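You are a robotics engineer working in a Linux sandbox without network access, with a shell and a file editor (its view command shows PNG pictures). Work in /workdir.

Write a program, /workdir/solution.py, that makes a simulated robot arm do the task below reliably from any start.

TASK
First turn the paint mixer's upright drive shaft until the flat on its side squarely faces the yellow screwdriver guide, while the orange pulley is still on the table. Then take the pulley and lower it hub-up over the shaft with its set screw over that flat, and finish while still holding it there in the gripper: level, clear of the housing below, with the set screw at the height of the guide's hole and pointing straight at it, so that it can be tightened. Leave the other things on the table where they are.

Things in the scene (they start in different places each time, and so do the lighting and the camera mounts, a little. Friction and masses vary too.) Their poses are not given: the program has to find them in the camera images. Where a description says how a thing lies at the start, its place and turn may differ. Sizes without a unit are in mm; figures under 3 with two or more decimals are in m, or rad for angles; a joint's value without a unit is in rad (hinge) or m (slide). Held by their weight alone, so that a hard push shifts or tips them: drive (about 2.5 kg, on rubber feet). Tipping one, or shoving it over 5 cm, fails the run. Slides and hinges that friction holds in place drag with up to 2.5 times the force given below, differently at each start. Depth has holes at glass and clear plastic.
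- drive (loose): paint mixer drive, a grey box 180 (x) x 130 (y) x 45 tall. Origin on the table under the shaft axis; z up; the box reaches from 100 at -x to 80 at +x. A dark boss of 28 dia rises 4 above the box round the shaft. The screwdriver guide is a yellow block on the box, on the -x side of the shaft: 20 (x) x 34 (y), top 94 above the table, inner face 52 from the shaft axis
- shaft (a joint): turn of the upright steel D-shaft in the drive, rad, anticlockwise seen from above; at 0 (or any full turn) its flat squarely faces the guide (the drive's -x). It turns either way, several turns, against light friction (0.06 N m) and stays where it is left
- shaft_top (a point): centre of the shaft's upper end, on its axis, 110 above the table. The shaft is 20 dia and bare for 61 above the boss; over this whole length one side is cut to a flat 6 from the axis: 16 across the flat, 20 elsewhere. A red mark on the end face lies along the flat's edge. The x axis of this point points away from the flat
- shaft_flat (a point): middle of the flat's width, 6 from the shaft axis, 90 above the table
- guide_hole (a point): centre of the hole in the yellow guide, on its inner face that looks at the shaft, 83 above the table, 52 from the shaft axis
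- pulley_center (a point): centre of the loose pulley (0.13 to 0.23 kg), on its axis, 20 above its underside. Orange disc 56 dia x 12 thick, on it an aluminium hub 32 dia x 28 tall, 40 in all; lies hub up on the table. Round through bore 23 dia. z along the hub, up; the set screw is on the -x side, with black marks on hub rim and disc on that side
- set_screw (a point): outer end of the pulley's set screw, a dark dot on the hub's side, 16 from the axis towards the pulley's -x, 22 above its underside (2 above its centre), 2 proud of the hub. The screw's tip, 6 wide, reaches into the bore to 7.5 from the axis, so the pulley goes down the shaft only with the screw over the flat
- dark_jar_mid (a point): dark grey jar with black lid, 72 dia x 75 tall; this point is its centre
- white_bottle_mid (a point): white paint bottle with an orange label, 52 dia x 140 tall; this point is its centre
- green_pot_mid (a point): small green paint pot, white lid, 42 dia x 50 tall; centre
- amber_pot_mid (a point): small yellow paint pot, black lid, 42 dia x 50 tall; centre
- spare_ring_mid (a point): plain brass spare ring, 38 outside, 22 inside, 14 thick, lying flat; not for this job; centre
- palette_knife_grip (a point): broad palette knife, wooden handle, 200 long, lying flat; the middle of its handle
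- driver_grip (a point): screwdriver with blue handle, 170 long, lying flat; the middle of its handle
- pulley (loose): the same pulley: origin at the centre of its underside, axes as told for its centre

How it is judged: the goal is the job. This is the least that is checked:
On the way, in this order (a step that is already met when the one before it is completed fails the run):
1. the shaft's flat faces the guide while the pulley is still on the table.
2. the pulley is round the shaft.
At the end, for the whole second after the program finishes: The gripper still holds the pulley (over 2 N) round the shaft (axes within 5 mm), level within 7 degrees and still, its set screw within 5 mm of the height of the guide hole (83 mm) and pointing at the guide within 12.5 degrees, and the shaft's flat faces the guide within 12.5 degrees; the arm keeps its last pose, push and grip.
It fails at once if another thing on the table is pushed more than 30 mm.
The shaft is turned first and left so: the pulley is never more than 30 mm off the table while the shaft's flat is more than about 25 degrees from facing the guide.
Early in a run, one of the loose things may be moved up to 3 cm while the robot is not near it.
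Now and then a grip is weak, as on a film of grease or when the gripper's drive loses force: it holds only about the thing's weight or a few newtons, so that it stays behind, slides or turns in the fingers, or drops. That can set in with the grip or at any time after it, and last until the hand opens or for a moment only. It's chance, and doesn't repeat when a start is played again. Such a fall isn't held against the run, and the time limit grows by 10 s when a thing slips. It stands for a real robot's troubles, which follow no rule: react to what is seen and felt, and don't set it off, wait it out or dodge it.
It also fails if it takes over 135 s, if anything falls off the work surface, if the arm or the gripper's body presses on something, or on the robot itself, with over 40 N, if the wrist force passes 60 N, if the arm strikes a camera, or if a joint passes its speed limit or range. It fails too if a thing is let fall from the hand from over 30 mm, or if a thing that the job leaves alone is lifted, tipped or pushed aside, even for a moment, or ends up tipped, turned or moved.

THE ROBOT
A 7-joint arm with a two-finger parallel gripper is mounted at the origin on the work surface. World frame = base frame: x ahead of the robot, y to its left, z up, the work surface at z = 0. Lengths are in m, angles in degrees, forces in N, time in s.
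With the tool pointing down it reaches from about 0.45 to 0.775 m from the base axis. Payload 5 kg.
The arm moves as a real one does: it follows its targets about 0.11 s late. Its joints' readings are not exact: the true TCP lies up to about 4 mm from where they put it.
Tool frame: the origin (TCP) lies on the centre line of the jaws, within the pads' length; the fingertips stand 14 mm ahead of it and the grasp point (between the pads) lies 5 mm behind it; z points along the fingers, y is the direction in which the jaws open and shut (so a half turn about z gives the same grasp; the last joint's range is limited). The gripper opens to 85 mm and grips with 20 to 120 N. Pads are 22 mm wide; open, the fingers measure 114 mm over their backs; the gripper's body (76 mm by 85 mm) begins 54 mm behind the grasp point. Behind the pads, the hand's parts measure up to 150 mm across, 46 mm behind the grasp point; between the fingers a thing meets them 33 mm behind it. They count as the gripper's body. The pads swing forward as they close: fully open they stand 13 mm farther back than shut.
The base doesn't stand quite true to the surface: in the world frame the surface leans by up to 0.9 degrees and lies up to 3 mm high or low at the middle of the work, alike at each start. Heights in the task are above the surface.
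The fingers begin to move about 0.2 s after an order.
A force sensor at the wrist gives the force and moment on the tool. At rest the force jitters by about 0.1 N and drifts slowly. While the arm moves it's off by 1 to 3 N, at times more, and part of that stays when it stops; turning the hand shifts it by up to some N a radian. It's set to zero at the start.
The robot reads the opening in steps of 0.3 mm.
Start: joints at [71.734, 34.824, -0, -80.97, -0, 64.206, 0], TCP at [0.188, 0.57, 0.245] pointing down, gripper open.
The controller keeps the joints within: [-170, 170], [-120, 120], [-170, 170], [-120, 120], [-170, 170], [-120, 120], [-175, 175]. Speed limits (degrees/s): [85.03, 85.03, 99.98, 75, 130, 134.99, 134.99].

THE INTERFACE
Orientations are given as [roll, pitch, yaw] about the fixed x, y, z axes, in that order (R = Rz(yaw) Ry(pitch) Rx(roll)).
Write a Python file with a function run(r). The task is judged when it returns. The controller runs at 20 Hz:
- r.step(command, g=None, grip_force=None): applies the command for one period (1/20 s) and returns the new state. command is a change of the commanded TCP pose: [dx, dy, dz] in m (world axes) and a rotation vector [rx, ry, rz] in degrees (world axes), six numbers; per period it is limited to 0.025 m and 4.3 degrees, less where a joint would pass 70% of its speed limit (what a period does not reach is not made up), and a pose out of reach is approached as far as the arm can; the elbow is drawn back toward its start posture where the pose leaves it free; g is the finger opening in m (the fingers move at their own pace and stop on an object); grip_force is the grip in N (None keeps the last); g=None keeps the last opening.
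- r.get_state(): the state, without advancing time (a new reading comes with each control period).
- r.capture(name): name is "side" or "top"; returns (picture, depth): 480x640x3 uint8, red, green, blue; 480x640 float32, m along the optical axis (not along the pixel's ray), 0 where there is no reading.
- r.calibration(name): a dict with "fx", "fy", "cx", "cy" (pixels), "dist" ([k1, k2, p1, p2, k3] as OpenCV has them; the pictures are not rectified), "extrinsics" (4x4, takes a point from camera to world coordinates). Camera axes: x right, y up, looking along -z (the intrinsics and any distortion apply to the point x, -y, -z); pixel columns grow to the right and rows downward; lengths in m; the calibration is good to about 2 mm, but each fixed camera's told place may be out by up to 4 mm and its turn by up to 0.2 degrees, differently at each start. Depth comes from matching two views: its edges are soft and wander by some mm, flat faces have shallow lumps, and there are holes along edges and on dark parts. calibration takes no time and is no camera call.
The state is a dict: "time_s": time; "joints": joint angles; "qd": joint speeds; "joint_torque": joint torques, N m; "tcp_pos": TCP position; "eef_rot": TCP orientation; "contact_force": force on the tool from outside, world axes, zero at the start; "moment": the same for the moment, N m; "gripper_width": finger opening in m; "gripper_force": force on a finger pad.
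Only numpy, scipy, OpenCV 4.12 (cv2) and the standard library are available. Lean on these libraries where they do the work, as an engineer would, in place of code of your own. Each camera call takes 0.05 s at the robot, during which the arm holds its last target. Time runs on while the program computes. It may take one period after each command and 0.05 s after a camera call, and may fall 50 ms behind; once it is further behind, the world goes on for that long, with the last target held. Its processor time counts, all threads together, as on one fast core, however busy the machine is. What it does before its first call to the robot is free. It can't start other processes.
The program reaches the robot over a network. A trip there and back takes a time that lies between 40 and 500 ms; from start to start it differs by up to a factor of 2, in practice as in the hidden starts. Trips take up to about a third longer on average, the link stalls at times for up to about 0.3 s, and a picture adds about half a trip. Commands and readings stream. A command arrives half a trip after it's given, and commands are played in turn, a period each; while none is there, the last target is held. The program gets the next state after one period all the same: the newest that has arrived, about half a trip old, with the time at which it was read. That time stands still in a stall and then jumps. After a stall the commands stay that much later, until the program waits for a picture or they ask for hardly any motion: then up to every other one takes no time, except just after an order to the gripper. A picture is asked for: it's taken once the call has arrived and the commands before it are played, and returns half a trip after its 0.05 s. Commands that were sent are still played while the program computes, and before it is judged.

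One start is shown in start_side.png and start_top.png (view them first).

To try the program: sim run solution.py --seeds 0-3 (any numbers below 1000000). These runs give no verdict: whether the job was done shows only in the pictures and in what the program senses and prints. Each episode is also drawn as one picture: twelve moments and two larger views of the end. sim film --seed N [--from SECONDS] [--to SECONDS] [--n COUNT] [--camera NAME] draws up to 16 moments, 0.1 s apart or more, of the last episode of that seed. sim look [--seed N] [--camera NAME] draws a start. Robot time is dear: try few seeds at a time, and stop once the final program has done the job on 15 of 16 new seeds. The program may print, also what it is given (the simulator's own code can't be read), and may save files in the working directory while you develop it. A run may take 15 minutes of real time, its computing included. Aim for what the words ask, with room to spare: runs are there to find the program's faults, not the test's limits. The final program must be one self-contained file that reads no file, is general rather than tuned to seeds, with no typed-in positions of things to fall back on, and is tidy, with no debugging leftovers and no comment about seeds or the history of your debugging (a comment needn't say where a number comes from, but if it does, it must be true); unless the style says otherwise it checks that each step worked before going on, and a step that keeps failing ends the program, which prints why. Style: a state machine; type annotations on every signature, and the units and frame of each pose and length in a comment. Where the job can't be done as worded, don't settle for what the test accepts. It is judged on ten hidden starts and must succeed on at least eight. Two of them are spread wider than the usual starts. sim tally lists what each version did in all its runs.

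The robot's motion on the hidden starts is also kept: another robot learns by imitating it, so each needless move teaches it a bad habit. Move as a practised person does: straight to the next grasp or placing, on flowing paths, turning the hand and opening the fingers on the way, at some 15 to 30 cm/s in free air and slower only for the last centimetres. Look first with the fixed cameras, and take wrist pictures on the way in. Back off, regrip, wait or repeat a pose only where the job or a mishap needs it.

View /workdir/start_side.png

View /workdir/start_top.png

```bash
cd /workdir; ls -la; sim --help; sim run --help; sim look --help; sim film --help; nproc; python3 -c "import numpy, scipy, cv2,sys; print(sys.version, numpy.__version__, scipy.__version__)"; python3 -c "import matplotlib"
```

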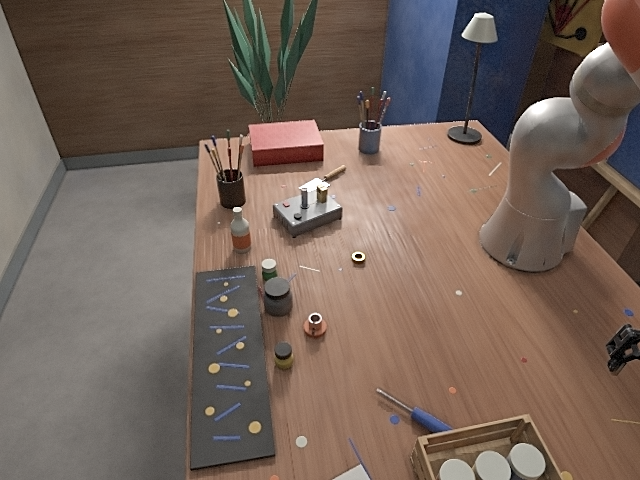

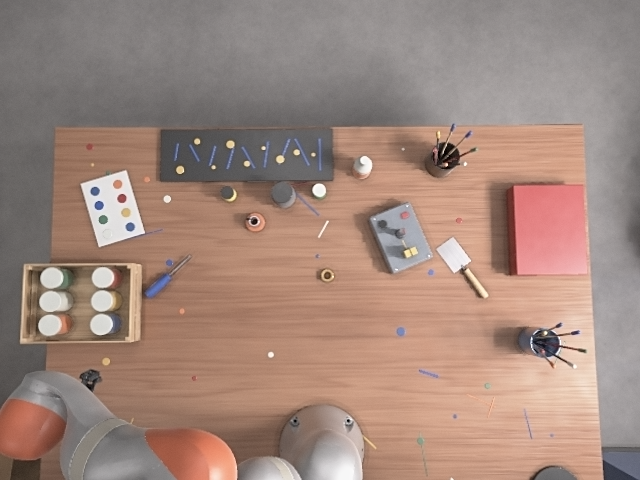

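```text
total 828
drwxr-xr-x  3 agent agent   4096 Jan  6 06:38 .
drwxr-xr-x 23 root  root    4096 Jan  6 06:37 ..
drwxr-xr-x  2 agent agent   4096 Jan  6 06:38 pics
-rw-r--r--  1 agent agent 446487 Jan  1  1970 start_side.png
-rw-r--r--  1 agent agent 381376 Jan  1  1970 start_top.png
usage: sim [-h] {run,look,film,tally} ...

positional arguments:
  {run,look,film,tally}

options:
  -h, --help            show this help message and exit
usage: sim run [-h] [--seeds SEEDS] [--film] program

positional arguments:
  program

options:
  -h, --help     show this help message and exit
  --seeds SEEDS
  --film
usage: sim look [-h] [--seed SEED] [--camera CAMERA]

options:
  -h, --help       show this help message and exit
  --seed SEED
  --camera CAMERA
usage: sim film [-h] [--seed SEED] [--from START] [--to STOP] [--n N]
                [--camera CAMERA]

options:
  -h, --help       show this help message and exit
  --seed SEED
  --from START
  --to STOP
  --n N
  --camera CAMERA
4
3.13.15 (main, Aug  5 2026, 12:25:43) [GCC 15.3.0] 2.3.5 1.16.1
Traceback (most recent call last):
  File "<string>", line 1, in <module>
    import matplotlib
ModuleNotFoundError: No module named 'matplotlib'
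```

```bash
cd /workdir; mkdir -p data; cat > probe.py <<'E'
import numpy as np, pickle, time, os
def run(r):
    d={'state':r.get_state()}
    for n in ('side','top'):
        d[n+'_cal']=r.calibration(n)
        d[n]=[]
        for i in range(4):
            d[n].append(r.capture(n)); print(n, r.get_state()['time_s'])
    try: print(r.calibration('wrist'))
    except Exception as e: print(e)
    k=len(os.listdir('/workdir/data'))
    pickle.dump(d,open(f'/workdir/data/p{k}_{os.getpid()}.pkl','wb'))
    print(k,os.getpid(),d['state'],d['side_cal'],d['top_cal'])
E
time sim run probe.py --seeds 0-0; ls data pics; sim tally
```

```text
seed 0: ran (5.59 s)
  peaks (forces smoothed over 0.04 s; joint_speed as a share of its limit): {'wrist_N': 0.03, 'joint_speed': 0.0}
  printed:
    side 0.35
    side 0.9083
    side 1.4167
    side 1.9333
    top 2.4417
    top 2.9417
    top 3.4667
    top 3.9917
    cameras: side, top
    0 865 {'time_s': 0.0, 'joints': array([ 7.17325991e+01,  3.48234245e+01,  3.29498788e-03, -8.09697198e+01,
           -1.70522596e-06,  6.42011964e+01,  3.25259876e-03]), 'qd': array([-0.04770121, -0.01623312, -0.03619423, -0.00937044,  0.03306328,
            0.03631167,  0.00256375]), 'joint_torque': array([ 3.59444073e-01, -5.83183888e+01, -2.34479578e-01,  2.39034859e+01,
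           -6.23174021e-01,  3.78883857e-03,  2.88087922e-02]), 'tcp_pos': array([0.18804626, 0.56978878, 0.2453353 ]), 'eef_rot': array([-1.79998120e+02, -5.65916469e-03,  7.17320519e+01]), 'contact_force': array([0., 0., 0.]), 'moment': array([-0.00136607, -0.00088362, -0.00205479]), 'gripper_force': 0.0, 'gripper_width': 0.08552599999999999} {'fx': 440.2583092557225, 'fy': 440.2583092557225, 'cx': 325.17898419317413, 'cy': 237.4205605790113, 'dist': array([-0.06275613,  0.        ,  0.        ,  0.        ,  0.        ]), 'extrinsics': array([[-0.97394304, -0.15559267,  0.16500266,  0.76628111],
           [ 0.22654238, -0.63326406,  0.74003729,  0.8371024 ],
           [-0.01065412,  0.75813426,  0.65201145,  0.8438347 ],
           [ 0.        ,  0.        ,  0.        ,  1.        ]])} {'fx': 594.6128458624969, 'fy': 594.6128458624969, 'cx': 321.03948148190443, 'cy': 241.6443144852882, 'dist': array([0.05242803, 0.        , 0.        , 0.        , 0.        ]), 'extrinsics': array([[ 0.01247606,  0.99371027, -0.11128454,  0.38239849],
           [-0.99991349,  0.01286219,  0.00275249, -0.01240903],
           [ 0.00416654,  0.11124057,  0.99378477,  1.76685043],
           [ 0.        ,  0.        ,  0.        ,  1.        ]])}
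1 run
data:
p0_865.pkl

pics:
version 1, probe.py: 1 runs, on seeds 0; peak wrist force 0 N, highest fall 0 mm, largest shift of a thing to be left alone 0 mm
The program as it stands hasn't run.

real	0m8.046s
user	0m0.032s
sys	0m0.000s
```

```bash
cd /workdir; sed -i 's/range(4)/range(3)/; s/; print(n, r.get_state().*//; s/print(k,os.*/print(k, r.get_state()["time_s"])/' probe.py; sed -i "s#p{k}_{os.getpid()}#p{k}#" probe.py; mv data/p0_865.pkl data/p0.pkl; for s in 1 2 3 4 5 6 7; do sim run probe.py --seeds $s-$s | tail -3; done; ls data pics; sim look --seed 1; sim look --seed 1 --camera top
```

```text
    cameras: side, top
    1 3.5083
1 run
    cameras: side, top
    2 3.3583
1 run
    cameras: side, top
    3 3.475
1 run
    cameras: side, top
    4 4.3667
1 run
    cameras: side, top
    5 2.4667
1 run
    cameras: side, top
    6 3.5583
1 run
    cameras: side, top
    7 3.0917
1 run
data:
p0.pkl
p1.pkl
p2.pkl
p3.pkl
p4.pkl
p5.pkl
p6.pkl
p7.pkl

pics:
picture: /workdir/pics/look_1.png
picture: /workdir/pics/look_2.png
```

```bash
cd /workdir; cat > v.py <<'E'
import pickle,numpy as np,cv2
D=[pickle.load(open(f'data/p{k}.pkl','rb')) for k in range(8)]
for n in('top','side'):
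    ims=[d[n][0][0][...,::-1] for d in D]
    cv2.imwrite(f'pics/all_{n}.png',np.vstack([np.hstack(ims[i:i+3]) for i in (1,4)]))
for d in D: print(d['side_cal']['extrinsics'][:3,3],d['top_cal']['extrinsics'][:3,3],d['side_cal']['fx'],d['top_cal']['fx'])
E
python3 v.py
```

View /workdir/pics/all_top.png

View /workdir/pics/all_side.png

```text
[0.76628111 0.8371024  0.8438347 ] [ 0.38239849 -0.01240903  1.76685043] 440.2583092557225 594.6128458624969
[0.78272919 0.83472952 0.83952205] [0.38432903 0.00745278 1.75026608] 440.2583092557225 594.6128458624969
[0.7671297  0.84443503 0.84716436] [ 0.38040028 -0.02025283  1.74935362] 440.2583092557225 594.6128458624969
[0.7837906  0.84566369 0.83575972] [ 0.40934144 -0.023773    1.78286921] 440.2583092557225 594.6128458624969
[0.7593708  0.84689287 0.83739014] [ 0.40046278 -0.0213438   1.7751239 ] 440.2583092557225 594.6128458624969
[0.77367468 0.83454174 0.85664708] [ 0.3869428  -0.01272811  1.78211055] 440.2583092557225 594.6128458624969
[0.7687196  0.8588938  0.82874848] [ 0.37984201 -0.00845211  1.74734053] 440.2583092557225 594.6128458624969
[0.75945361 0.83003504 0.8364402 ] [ 0.3696475  -0.01225768  1.75820683] 440.2583092557225 594.6128458624969
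```

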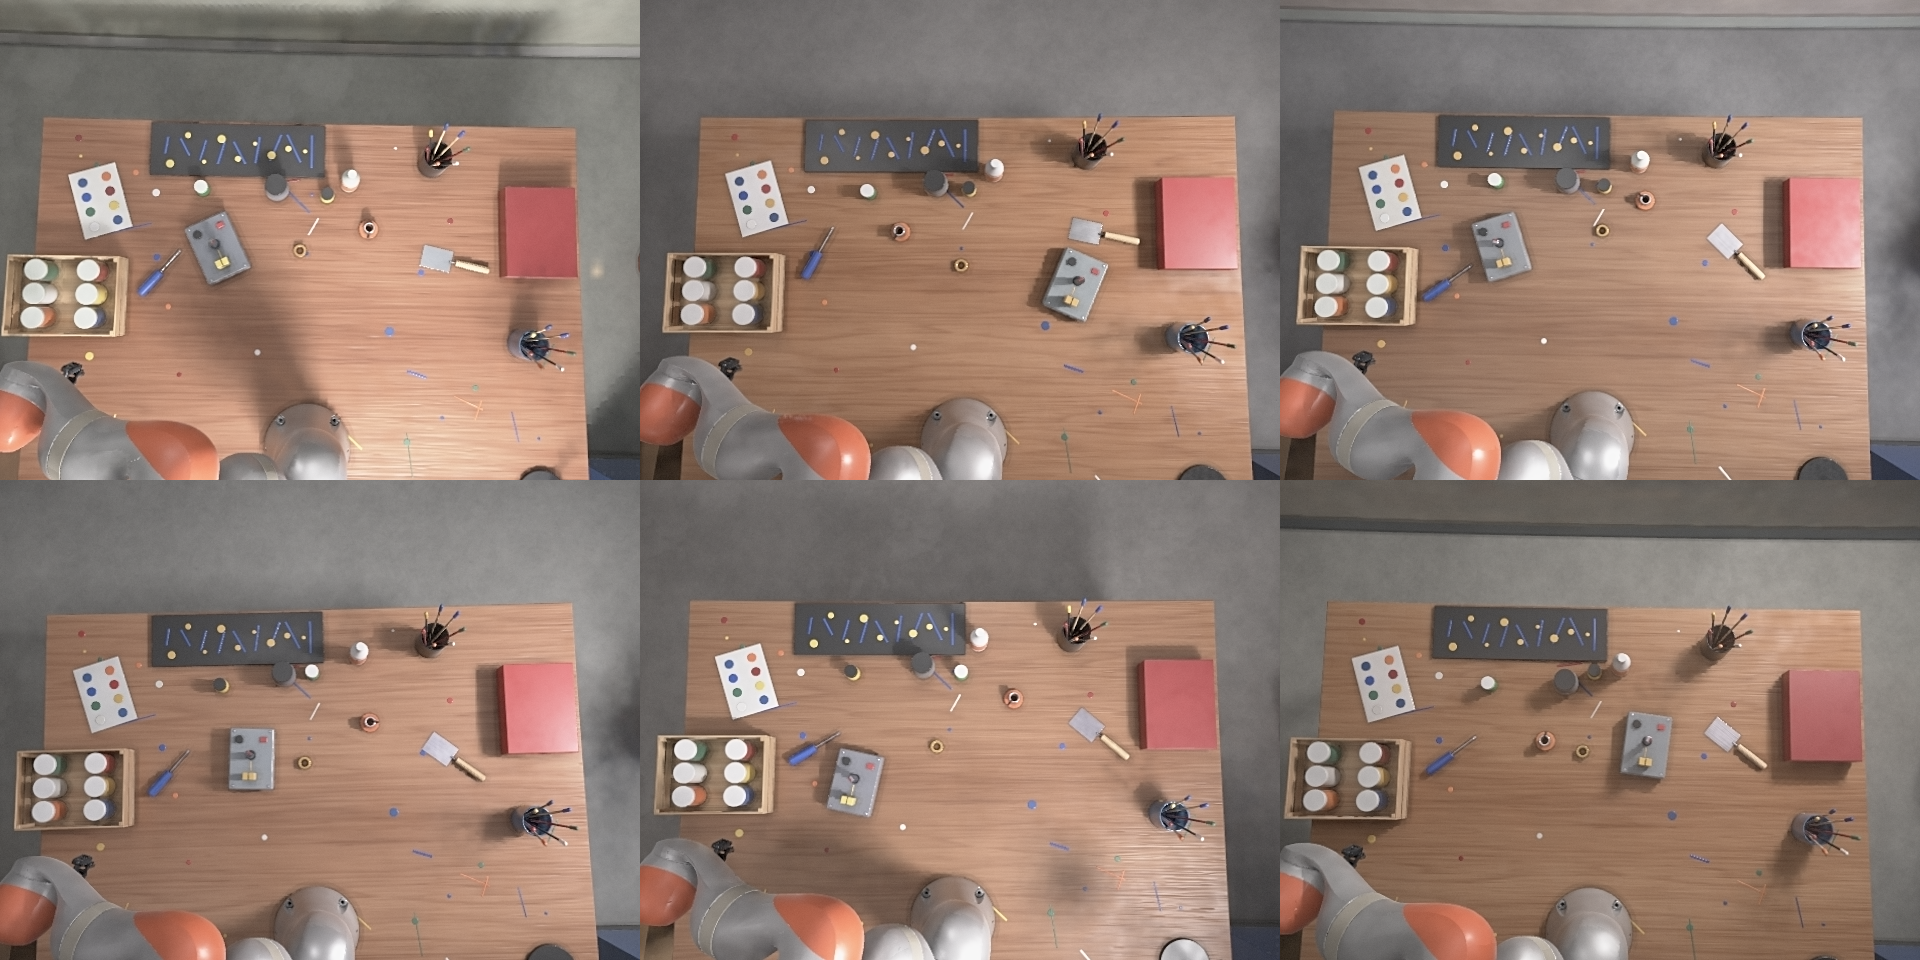

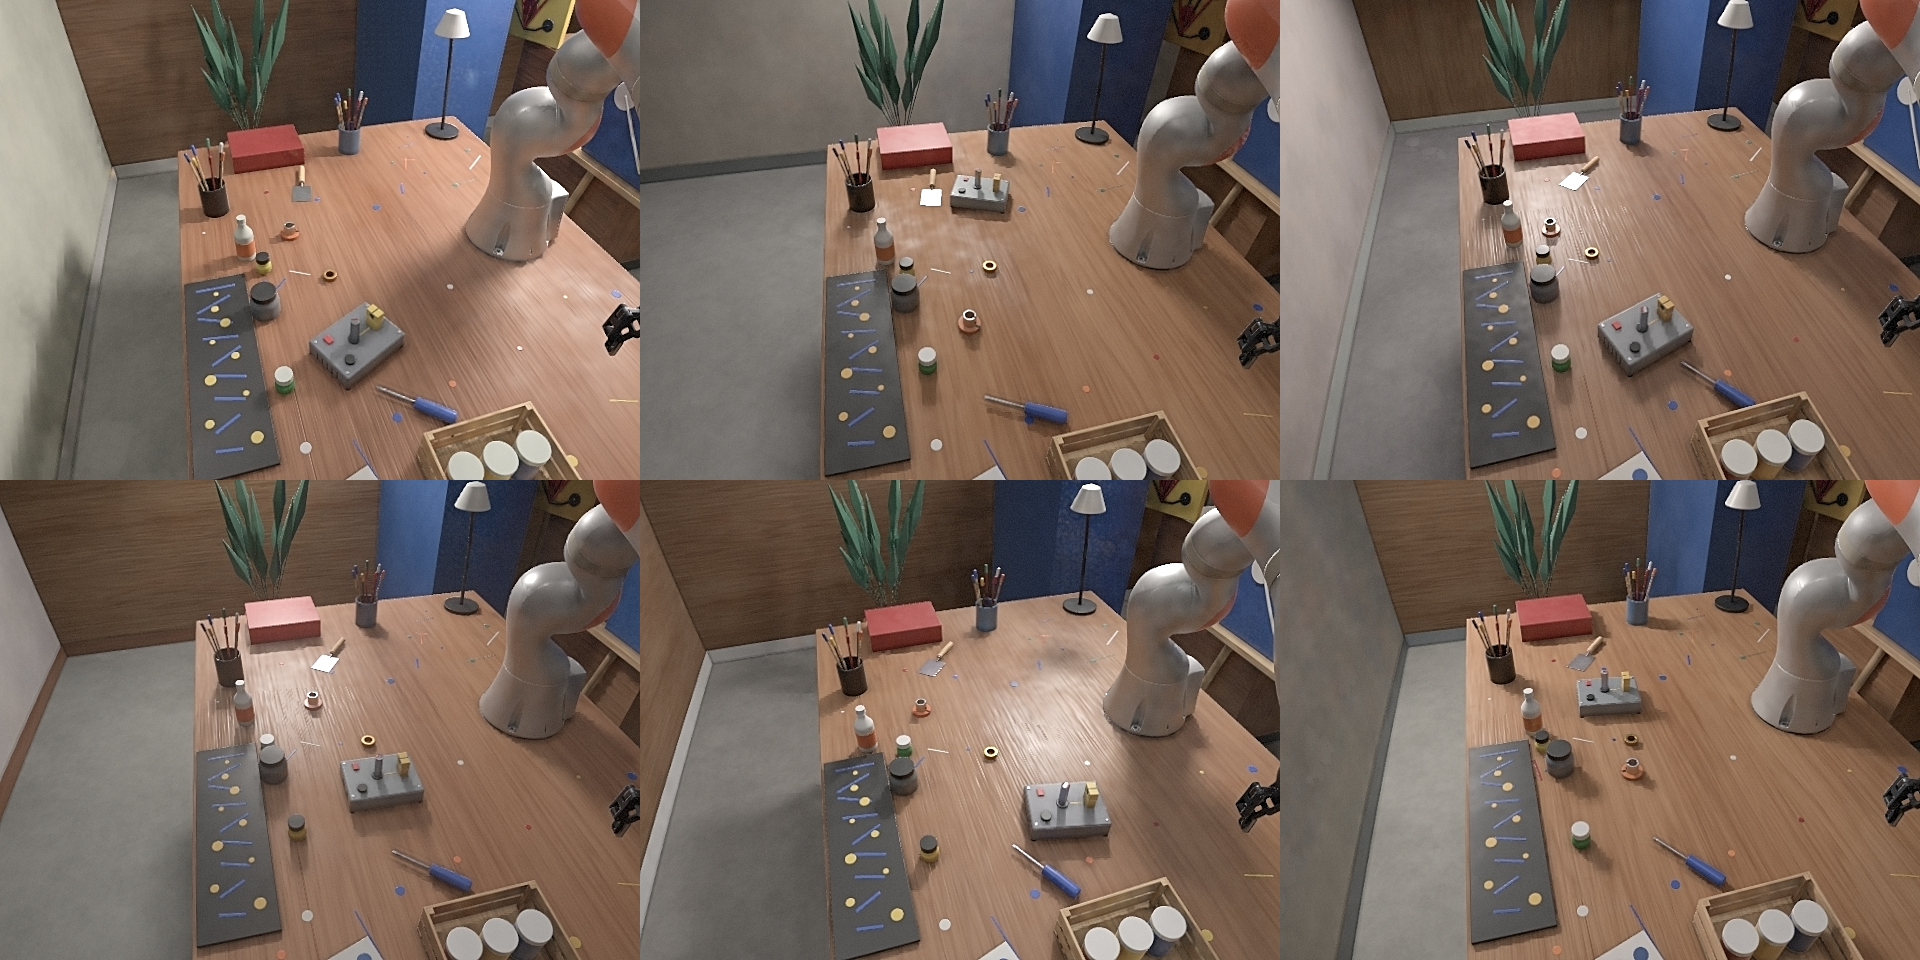

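```bash
cd /workdir; cat > lib.py <<'E'
import pickle,numpy as np,cv2
def K(c): return np.array([[c['fx'],0,c['cx']],[0,c['fy'],c['cy']],[0,0,1]])
def proj(c,P):
    P=np.asarray(P,float);E=c['extrinsics'];q=(P-E[:3,3])@E[:3,:3]*[1,-1,-1]
    x=q[...,:2]/q[...,2:];x=x*(1+c['dist'][0]*(x**2).sum(-1,keepdims=True))
    return x*[c['fx'],c['fy']]+[c['cx'],c['cy']]
def rays(c,uv):
    x=cv2.undistortPoints(np.asarray(uv,np.float64).reshape(-1,1,2),K(c),c['dist']).reshape(-1,2)
    return np.c_[x[:,0],-x[:,1],-np.ones(len(x))]@c['extrinsics'][:3,:3].T
def cloud(c,d):
    uv=np.stack(np.meshgrid(np.arange(640),np.arange(480)),-1)
    return rays(c,uv).reshape(480,640,3)*d[...,None]+c['extrinsics'][:3,3]
def back(c,uv,z):
    r=rays(c,uv)[0];o=c['extrinsics'][:3,3];return o+r*(z-o[2])/r[2]
def crop(im,uv,h,s,interp=cv2.INTER_CUBIC):
    u,v=np.round(uv).astype(int);return cv2.resize(im[v-h:v+h,u-h:u+h],None,fx=s,fy=s,interpolation=interp)
E
cat > v.py <<'E'
from lib import *
D=[pickle.load(open(f'data/p{k}.pkl','rb')) for k in range(8)]
sh=[(401,232),(215,243),(437,281),(218,241),(251,274),(213,297),(367,257)]
pu=[(255,221),(369,229),(261,231),(365,200),(370,241),(373,217),(265,260)]
rows=[[],[],[],[],[],[]]
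for d,s,p in zip(D,sh,pu):
    S=back(d['top_cal'],s,.11);P=back(d['top_cal'],p,.03);print(S,P)
    rows[0].append(crop(d['top'][0][0],s,12,11))
    rows[1].append(crop(d['side'][0][0],proj(d['side_cal'],S-[0,0,.02]),16,8.25))
    rows[2].append(crop(d['top'][0][0],p,12,11))
    rows[3].append(crop(d['side'][0][0],proj(d['side_cal'],P-[0,0,.01]),16,8.25))
    for n,k in(('top',4),('side',5)):
        z=cloud(d[n+'_cal'],d[n][0][1])[...,2];z[d[n][0][1]==0]=-1
        im=cv2.applyColorMap(np.clip((z+.01)/.13*255,0,255).astype('u1'),cv2.COLORMAP_TURBO)[...,::-1].copy();im[z==-1]=0
        rows[k].append(crop(im,proj(d[n+'_cal'],S-[0,0,.04]),44,3,0))
cv2.imwrite('pics/z.png',np.vstack([np.hstack(r) for r in rows])[...,::-1])
d=D[0]
for n in('top','side'):
  print(np.std(d[n][0][0].astype(float)-d[n][1][0]), np.median(np.abs(d[n][0][1]-d[n][1][1])))
E
python3 v.py
```

View /workdir/pics/z.png

```text
[ 0.59808608 -0.24115816  0.11      ] [0.63559176 0.17816368 0.03      ]
[0.5644753  0.26772056 0.11      ] [ 0.62182224 -0.16637397  0.03      ]
[ 0.45217685 -0.30981454  0.11      ] [0.60019826 0.18485774 0.03      ]
[0.54717684 0.26732572 0.11      ] [ 0.6826329  -0.15196524  0.03      ]
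[0.50038528 0.17149783 0.11      ] [ 0.59349046 -0.17160003  0.03      ]
[0.40949613 0.27617058 0.11      ] [ 0.64483527 -0.18191241  0.03      ]
[ 0.54424291 -0.15422513  0.11      ] [0.53797996 0.13412649 0.03      ]
2.060326952996943 0.0052030087
3.2989045739654888 0.0033988953
```

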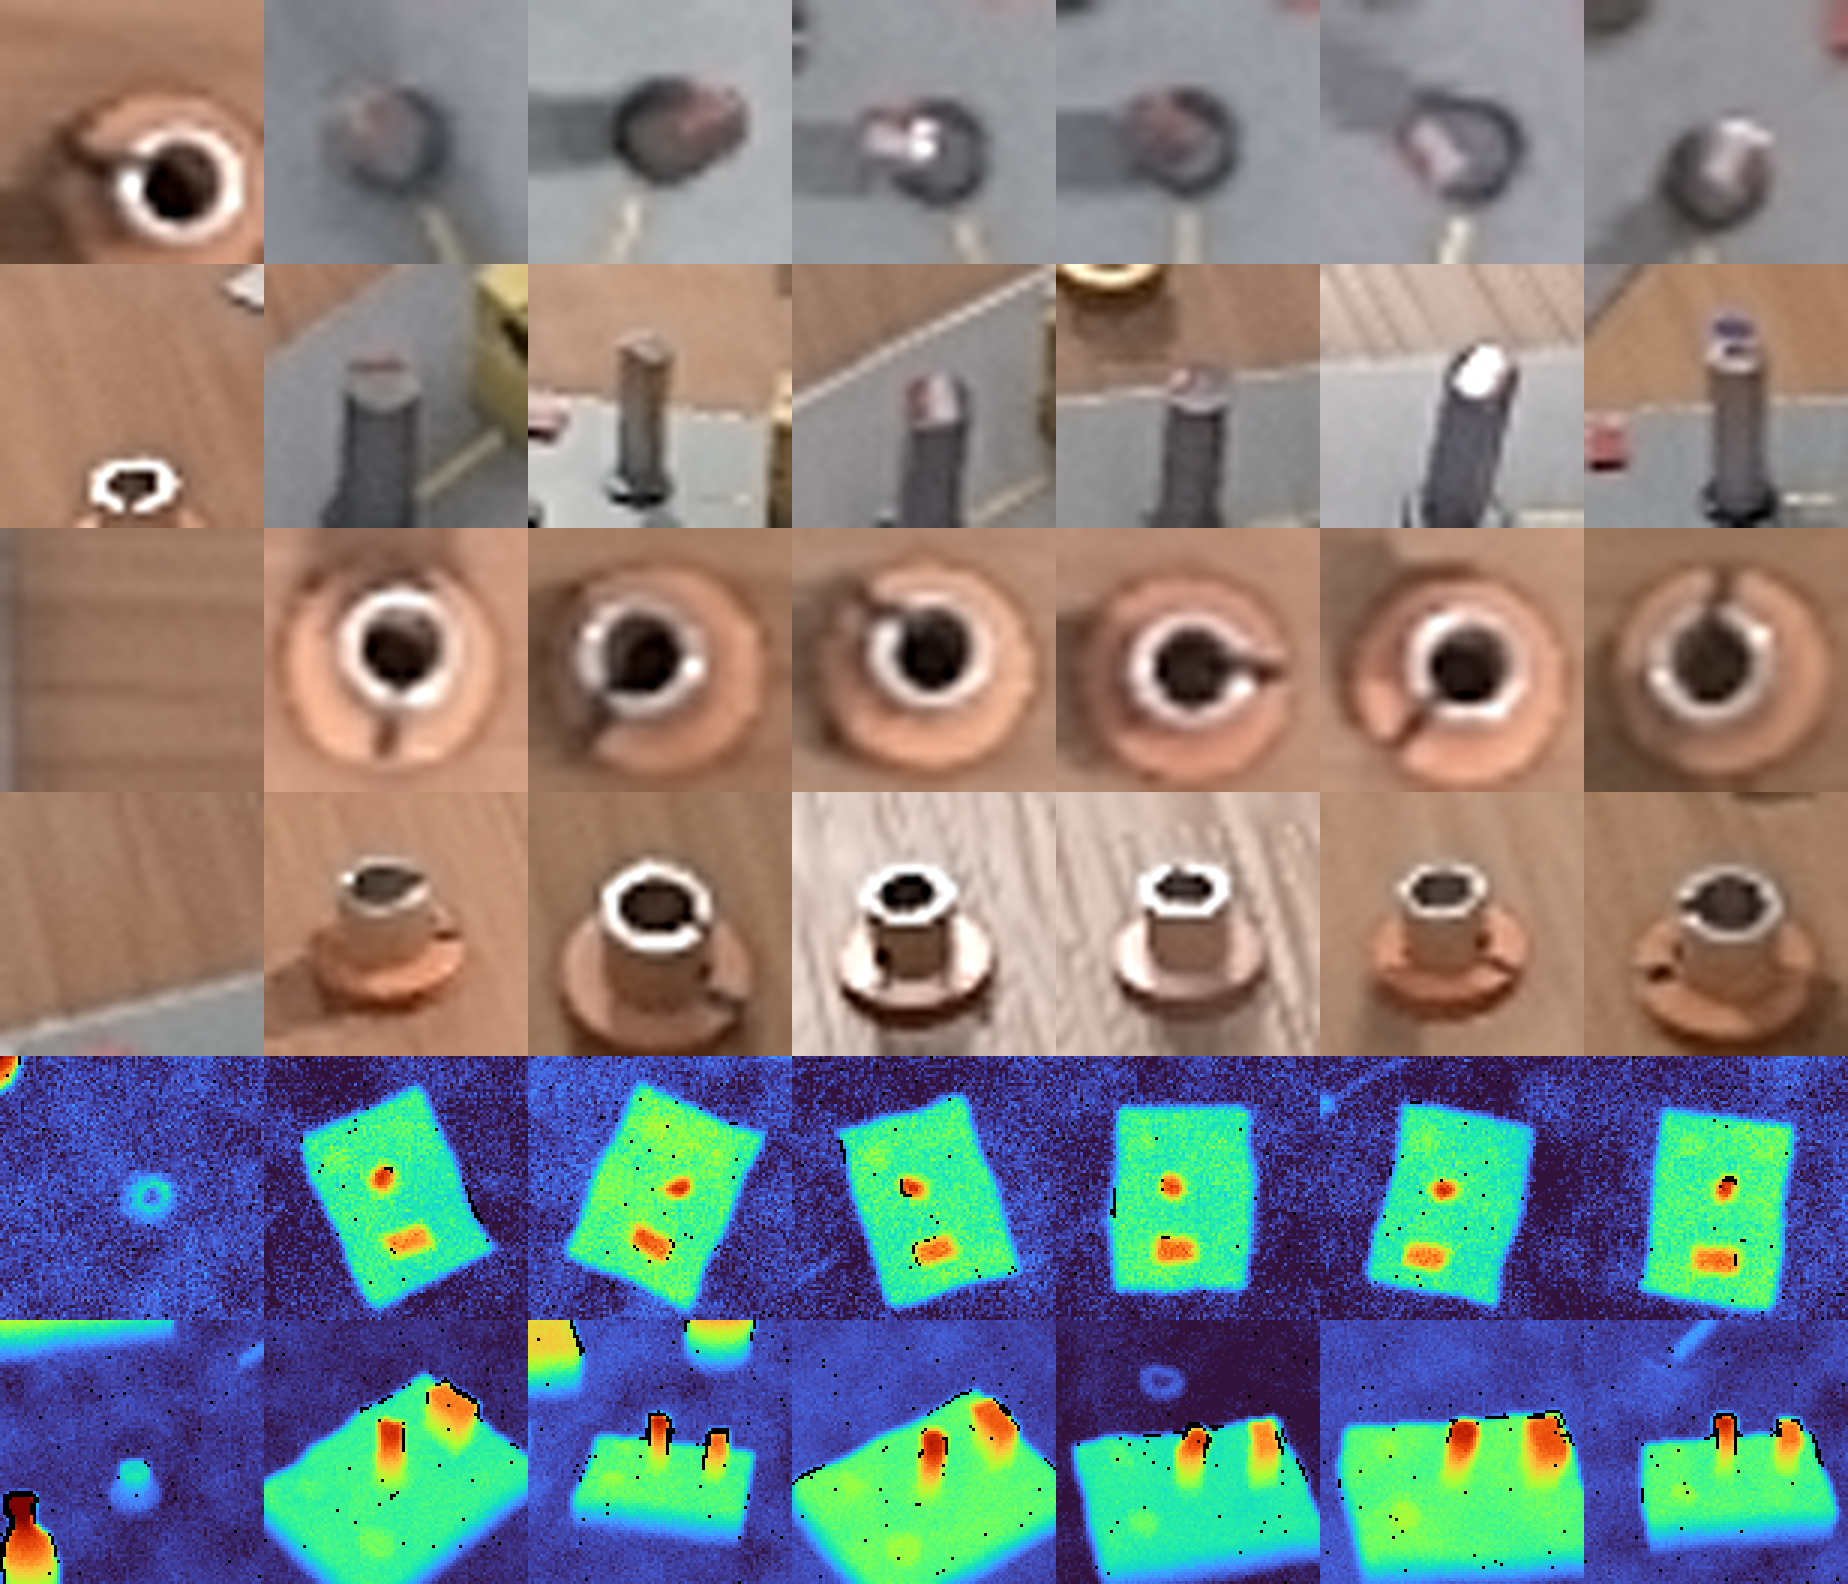

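```bash
cd /workdir; cat > v.py <<'E'
from lib import *
D=[pickle.load(open(f'data/p{k}.pkl','rb')) for k in range(8)]
sh=[(215,243),(437,281),(218,241),(251,274)]
rows=[[],[],[]]
for d,s in zip(D[1:],sh):
    S=back(d['top_cal'],s,.11)
    rows[0].append(crop(np.mean([a[0] for a in d['top']],0),np.add(s,(0,4)),45,5))
    rows[1].append(crop(d['side'][0][0],proj(d['side_cal'],S-[0,0,.06]),56,450/112))
    y=cv2.cvtColor(d['top'][0][0],cv2.COLOR_RGB2YCrCb)[...,1].astype(float)
    rows[2].append(crop(np.repeat(np.clip((y-118)*8,0,255)[...,None],3,2),np.add(s,(0,4)),45,5,0))
cv2.imwrite('pics/z.png',np.vstack([np.hstack(r) for r in rows])[...,::-1])
for d in D:
  o=[]
  for n in('top','side'):
   for f in (0,1):
    P=cloud(d[n+'_cal'],d[n][f][1]).reshape(-1,3)
    P=P[(P[:,0]>.25)&(P[:,0]<.72)&(abs(P[:,1])<.45)&(abs(P[:,2])<.025)]
    A=np.c_[P[:,0]-.55,P[:,1],np.ones(len(P))];m=np.ones(len(P),bool)
    for i in range(4):
        c=np.linalg.lstsq(A[m],P[m,2])[0];e=P[:,2]-A@c;m=abs(e)<2.5*e[m].std()
    o+=[np.degrees(c[0]),np.degrees(c[1]),c[2]*1e3,e[m].std()*1e3]
  print(np.round(o,2).tolist())
E
python3 v.py
```

View /workdir/pics/z.png

```text
[0.22, -0.28, -2.32, 4.67, 0.16, -0.25, -2.41, 4.65, 0.17, -0.18, -4.35, 1.96, 0.2, -0.17, -4.36, 1.92]
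[0.47, -0.04, -6.22, 4.58, 0.39, -0.09, -5.99, 4.57, 0.24, -0.2, -4.51, 1.89, 0.26, -0.19, -4.5, 1.91]
[0.4, -0.16, -0.41, 4.54, 0.35, -0.16, -0.54, 4.44, 0.54, -0.14, -1.58, 1.95, 0.54, -0.15, -1.47, 1.92]
[0.17, -0.4, -2.72, 4.64, 0.27, -0.44, -2.69, 4.69, 0.34, -0.36, 1.21, 1.89, 0.36, -0.37, 1.19, 1.91]
[0.23, -0.18, -4.93, 4.68, 0.28, -0.2, -4.64, 4.6, 0.25, -0.18, -8.2, 1.95, 0.29, -0.17, -8.1, 1.91]
[0.26, -0.22, -4.93, 4.69, 0.38, -0.25, -4.85, 4.75, 0.42, -0.15, 1.93, 1.95, 0.48, -0.18, 2.03, 2.01]
[0.43, -0.34, -4.17, 4.58, 0.51, -0.33, -4.05, 4.62, 0.48, -0.29, -3.35, 1.93, 0.49, -0.27, -3.28, 1.89]
[0.62, -0.23, 0.69, 4.63, 0.53, -0.29, 0.37, 4.67, 0.34, -0.18, -1.22, 1.97, 0.32, -0.21, -1.0, 1.95]
[ WARN:0@0.206] global loadsave.cpp:1063 imwrite_ Unsupported depth image for selected encoder is fallbacked to CV_8U.
```

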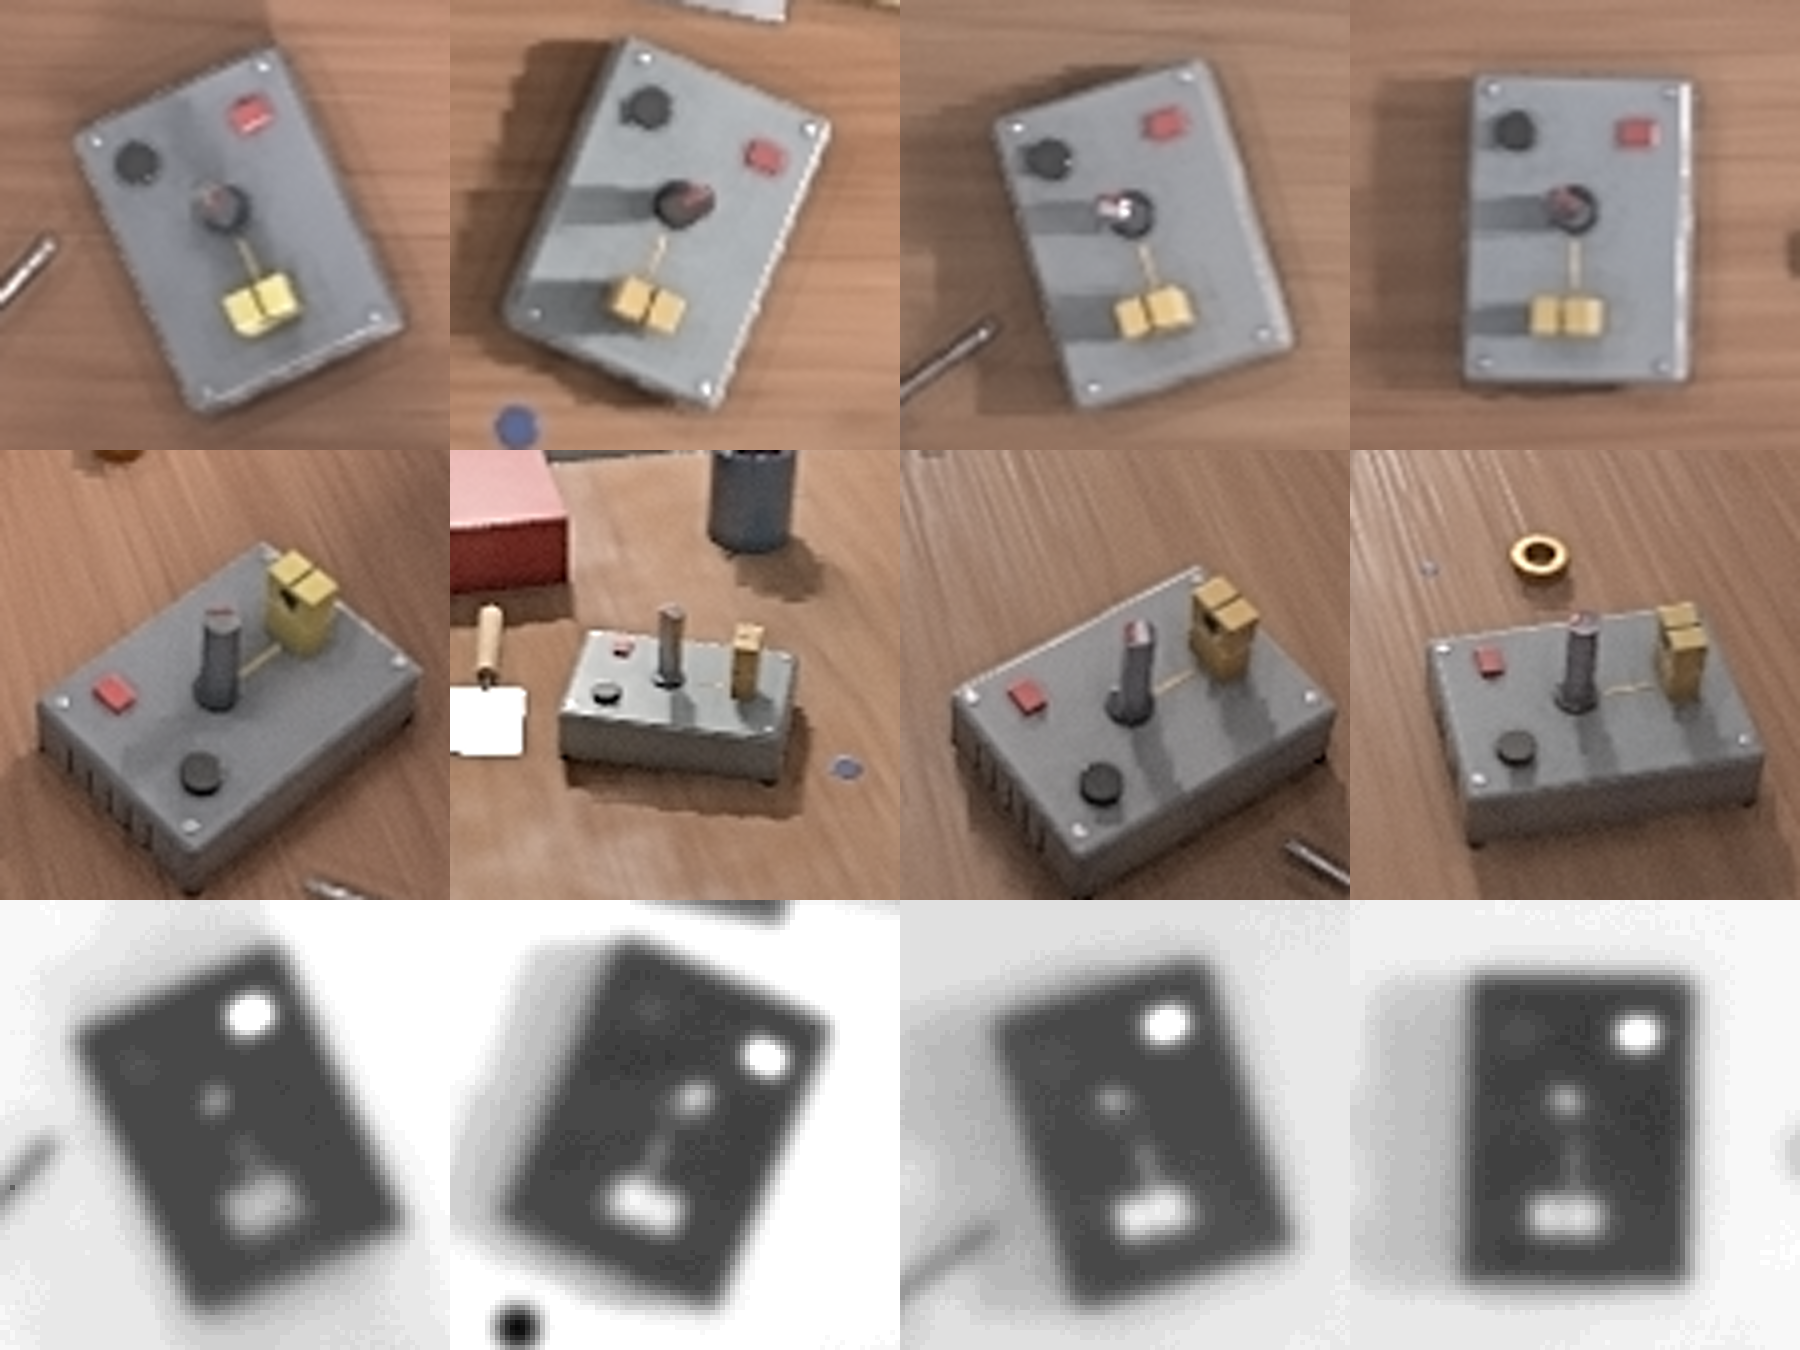

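```bash
cd /workdir; for s in 8 9 10 11 12 13 14 15; do sim run probe.py --seeds $s-$s >/dev/null; done; cat > v.py <<'E'
from lib import *
D=[pickle.load(open(f'data/p{k}.pkl','rb')) for k in range(16)]
out=[];poses=[]
for d in D:
    c=d['top_cal'];im,dep=d['top'][0];P=cloud(c,dep)
    y=cv2.cvtColor(im,cv2.COLOR_RGB2YCrCb).astype(float)
    z=cv2.medianBlur(P[...,2].astype('f4'),5)
    m=((z>.025)&(z<.13)&(P[...,0]>.25)&(P[...,0]<.8)&(abs(P[...,1])<.5)).astype('u1')
    m=cv2.morphologyEx(m,cv2.MORPH_OPEN,np.ones((9,9)))
    cs,_=cv2.findContours(m,0,1)
    def rect(k):
        r=rays(c,k[:,0]);o=c['extrinsics'][:3,3];p=o+r*((.042-o[2])/r[:,2:])
        return cv2.minAreaRect((p[:,:2]*1e3).astype('f4'))
    R=min(map(rect,cs),key=lambda r:abs(max(r[1])-180)+abs(min(r[1])-130))
    a=np.radians(R[2]+(0 if R[1][0]>R[1][1] else 90));a=(a+np.pi/2)%np.pi-np.pi/2
    ctr=np.array(R[0])/1e3+.01*np.array([np.cos(a),np.sin(a)])
    print(ctr.round(3),round(np.degrees(a)),np.round(R[1]))
    g=np.stack(np.meshgrid(np.arange(-120,100,.5),np.arange(80,-80,-.5)),-1)/1e3
    W=np.dstack([g@np.array([[np.cos(a),np.sin(a)],[-np.sin(a),np.cos(a)]])+ctr,np.full(g.shape[:2],.042)])
    out.append(cv2.remap(im,proj(c,W).astype('f4'),None,cv2.INTER_CUBIC))
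ref=cv2.cvtColor(out[4],7).astype('f4');al=[]
hp=lambda g:g-cv2.GaussianBlur(g,(0,0),12)
for o in out:
    w=np.eye(2,3,dtype='f4');_,w=cv2.findTransformECC(hp(ref),hp(cv2.cvtColor(o,7).astype('f4')),w,cv2.MOTION_EUCLIDEAN)
    al.append(cv2.warpAffine(o,w,(440,320),flags=cv2.INTER_CUBIC+cv2.WARP_INVERSE_MAP))
M=np.mean(al,0).astype('u1');np.save('M.npy',M)
cv2.imwrite('pics/z.png',np.vstack([np.hstack(al[i:i+4]) for i in range(0,16,4)])[...,::-1])
cv2.imwrite('pics/m.png',cv2.resize(M,None,fx=3,fy=3,interpolation=2)[...,::-1])
E
python3 v.py
```

View /workdir/pics/z.png

View /workdir/pics/m.png

```text
[0.61  0.281] 3 [179. 128.]
[0.568 0.279] 26 [176. 128.]
[ 0.456 -0.317] -24 [131. 179.]
[0.547 0.273] 17 [180. 132.]
[0.502 0.182] -1 [134. 171.]
[0.407 0.282] -12 [129. 173.]
[ 0.538 -0.16 ] -5 [127. 180.]
[0.536 0.238] -18 [136. 178.]
[ 0.53  -0.159] 19 [180. 135.]
[0.496 0.269] 15 [181. 129.]
[0.535 0.174] -18 [133. 181.]
[ 0.551 -0.316] -27 [132. 176.]
[0.541 0.207] -20 [135. 184.]
[0.57  0.264] -13 [135. 182.]
[0.605 0.222] 20 [178. 132.]
[0.572 0.211] -6 [133. 179.]
```

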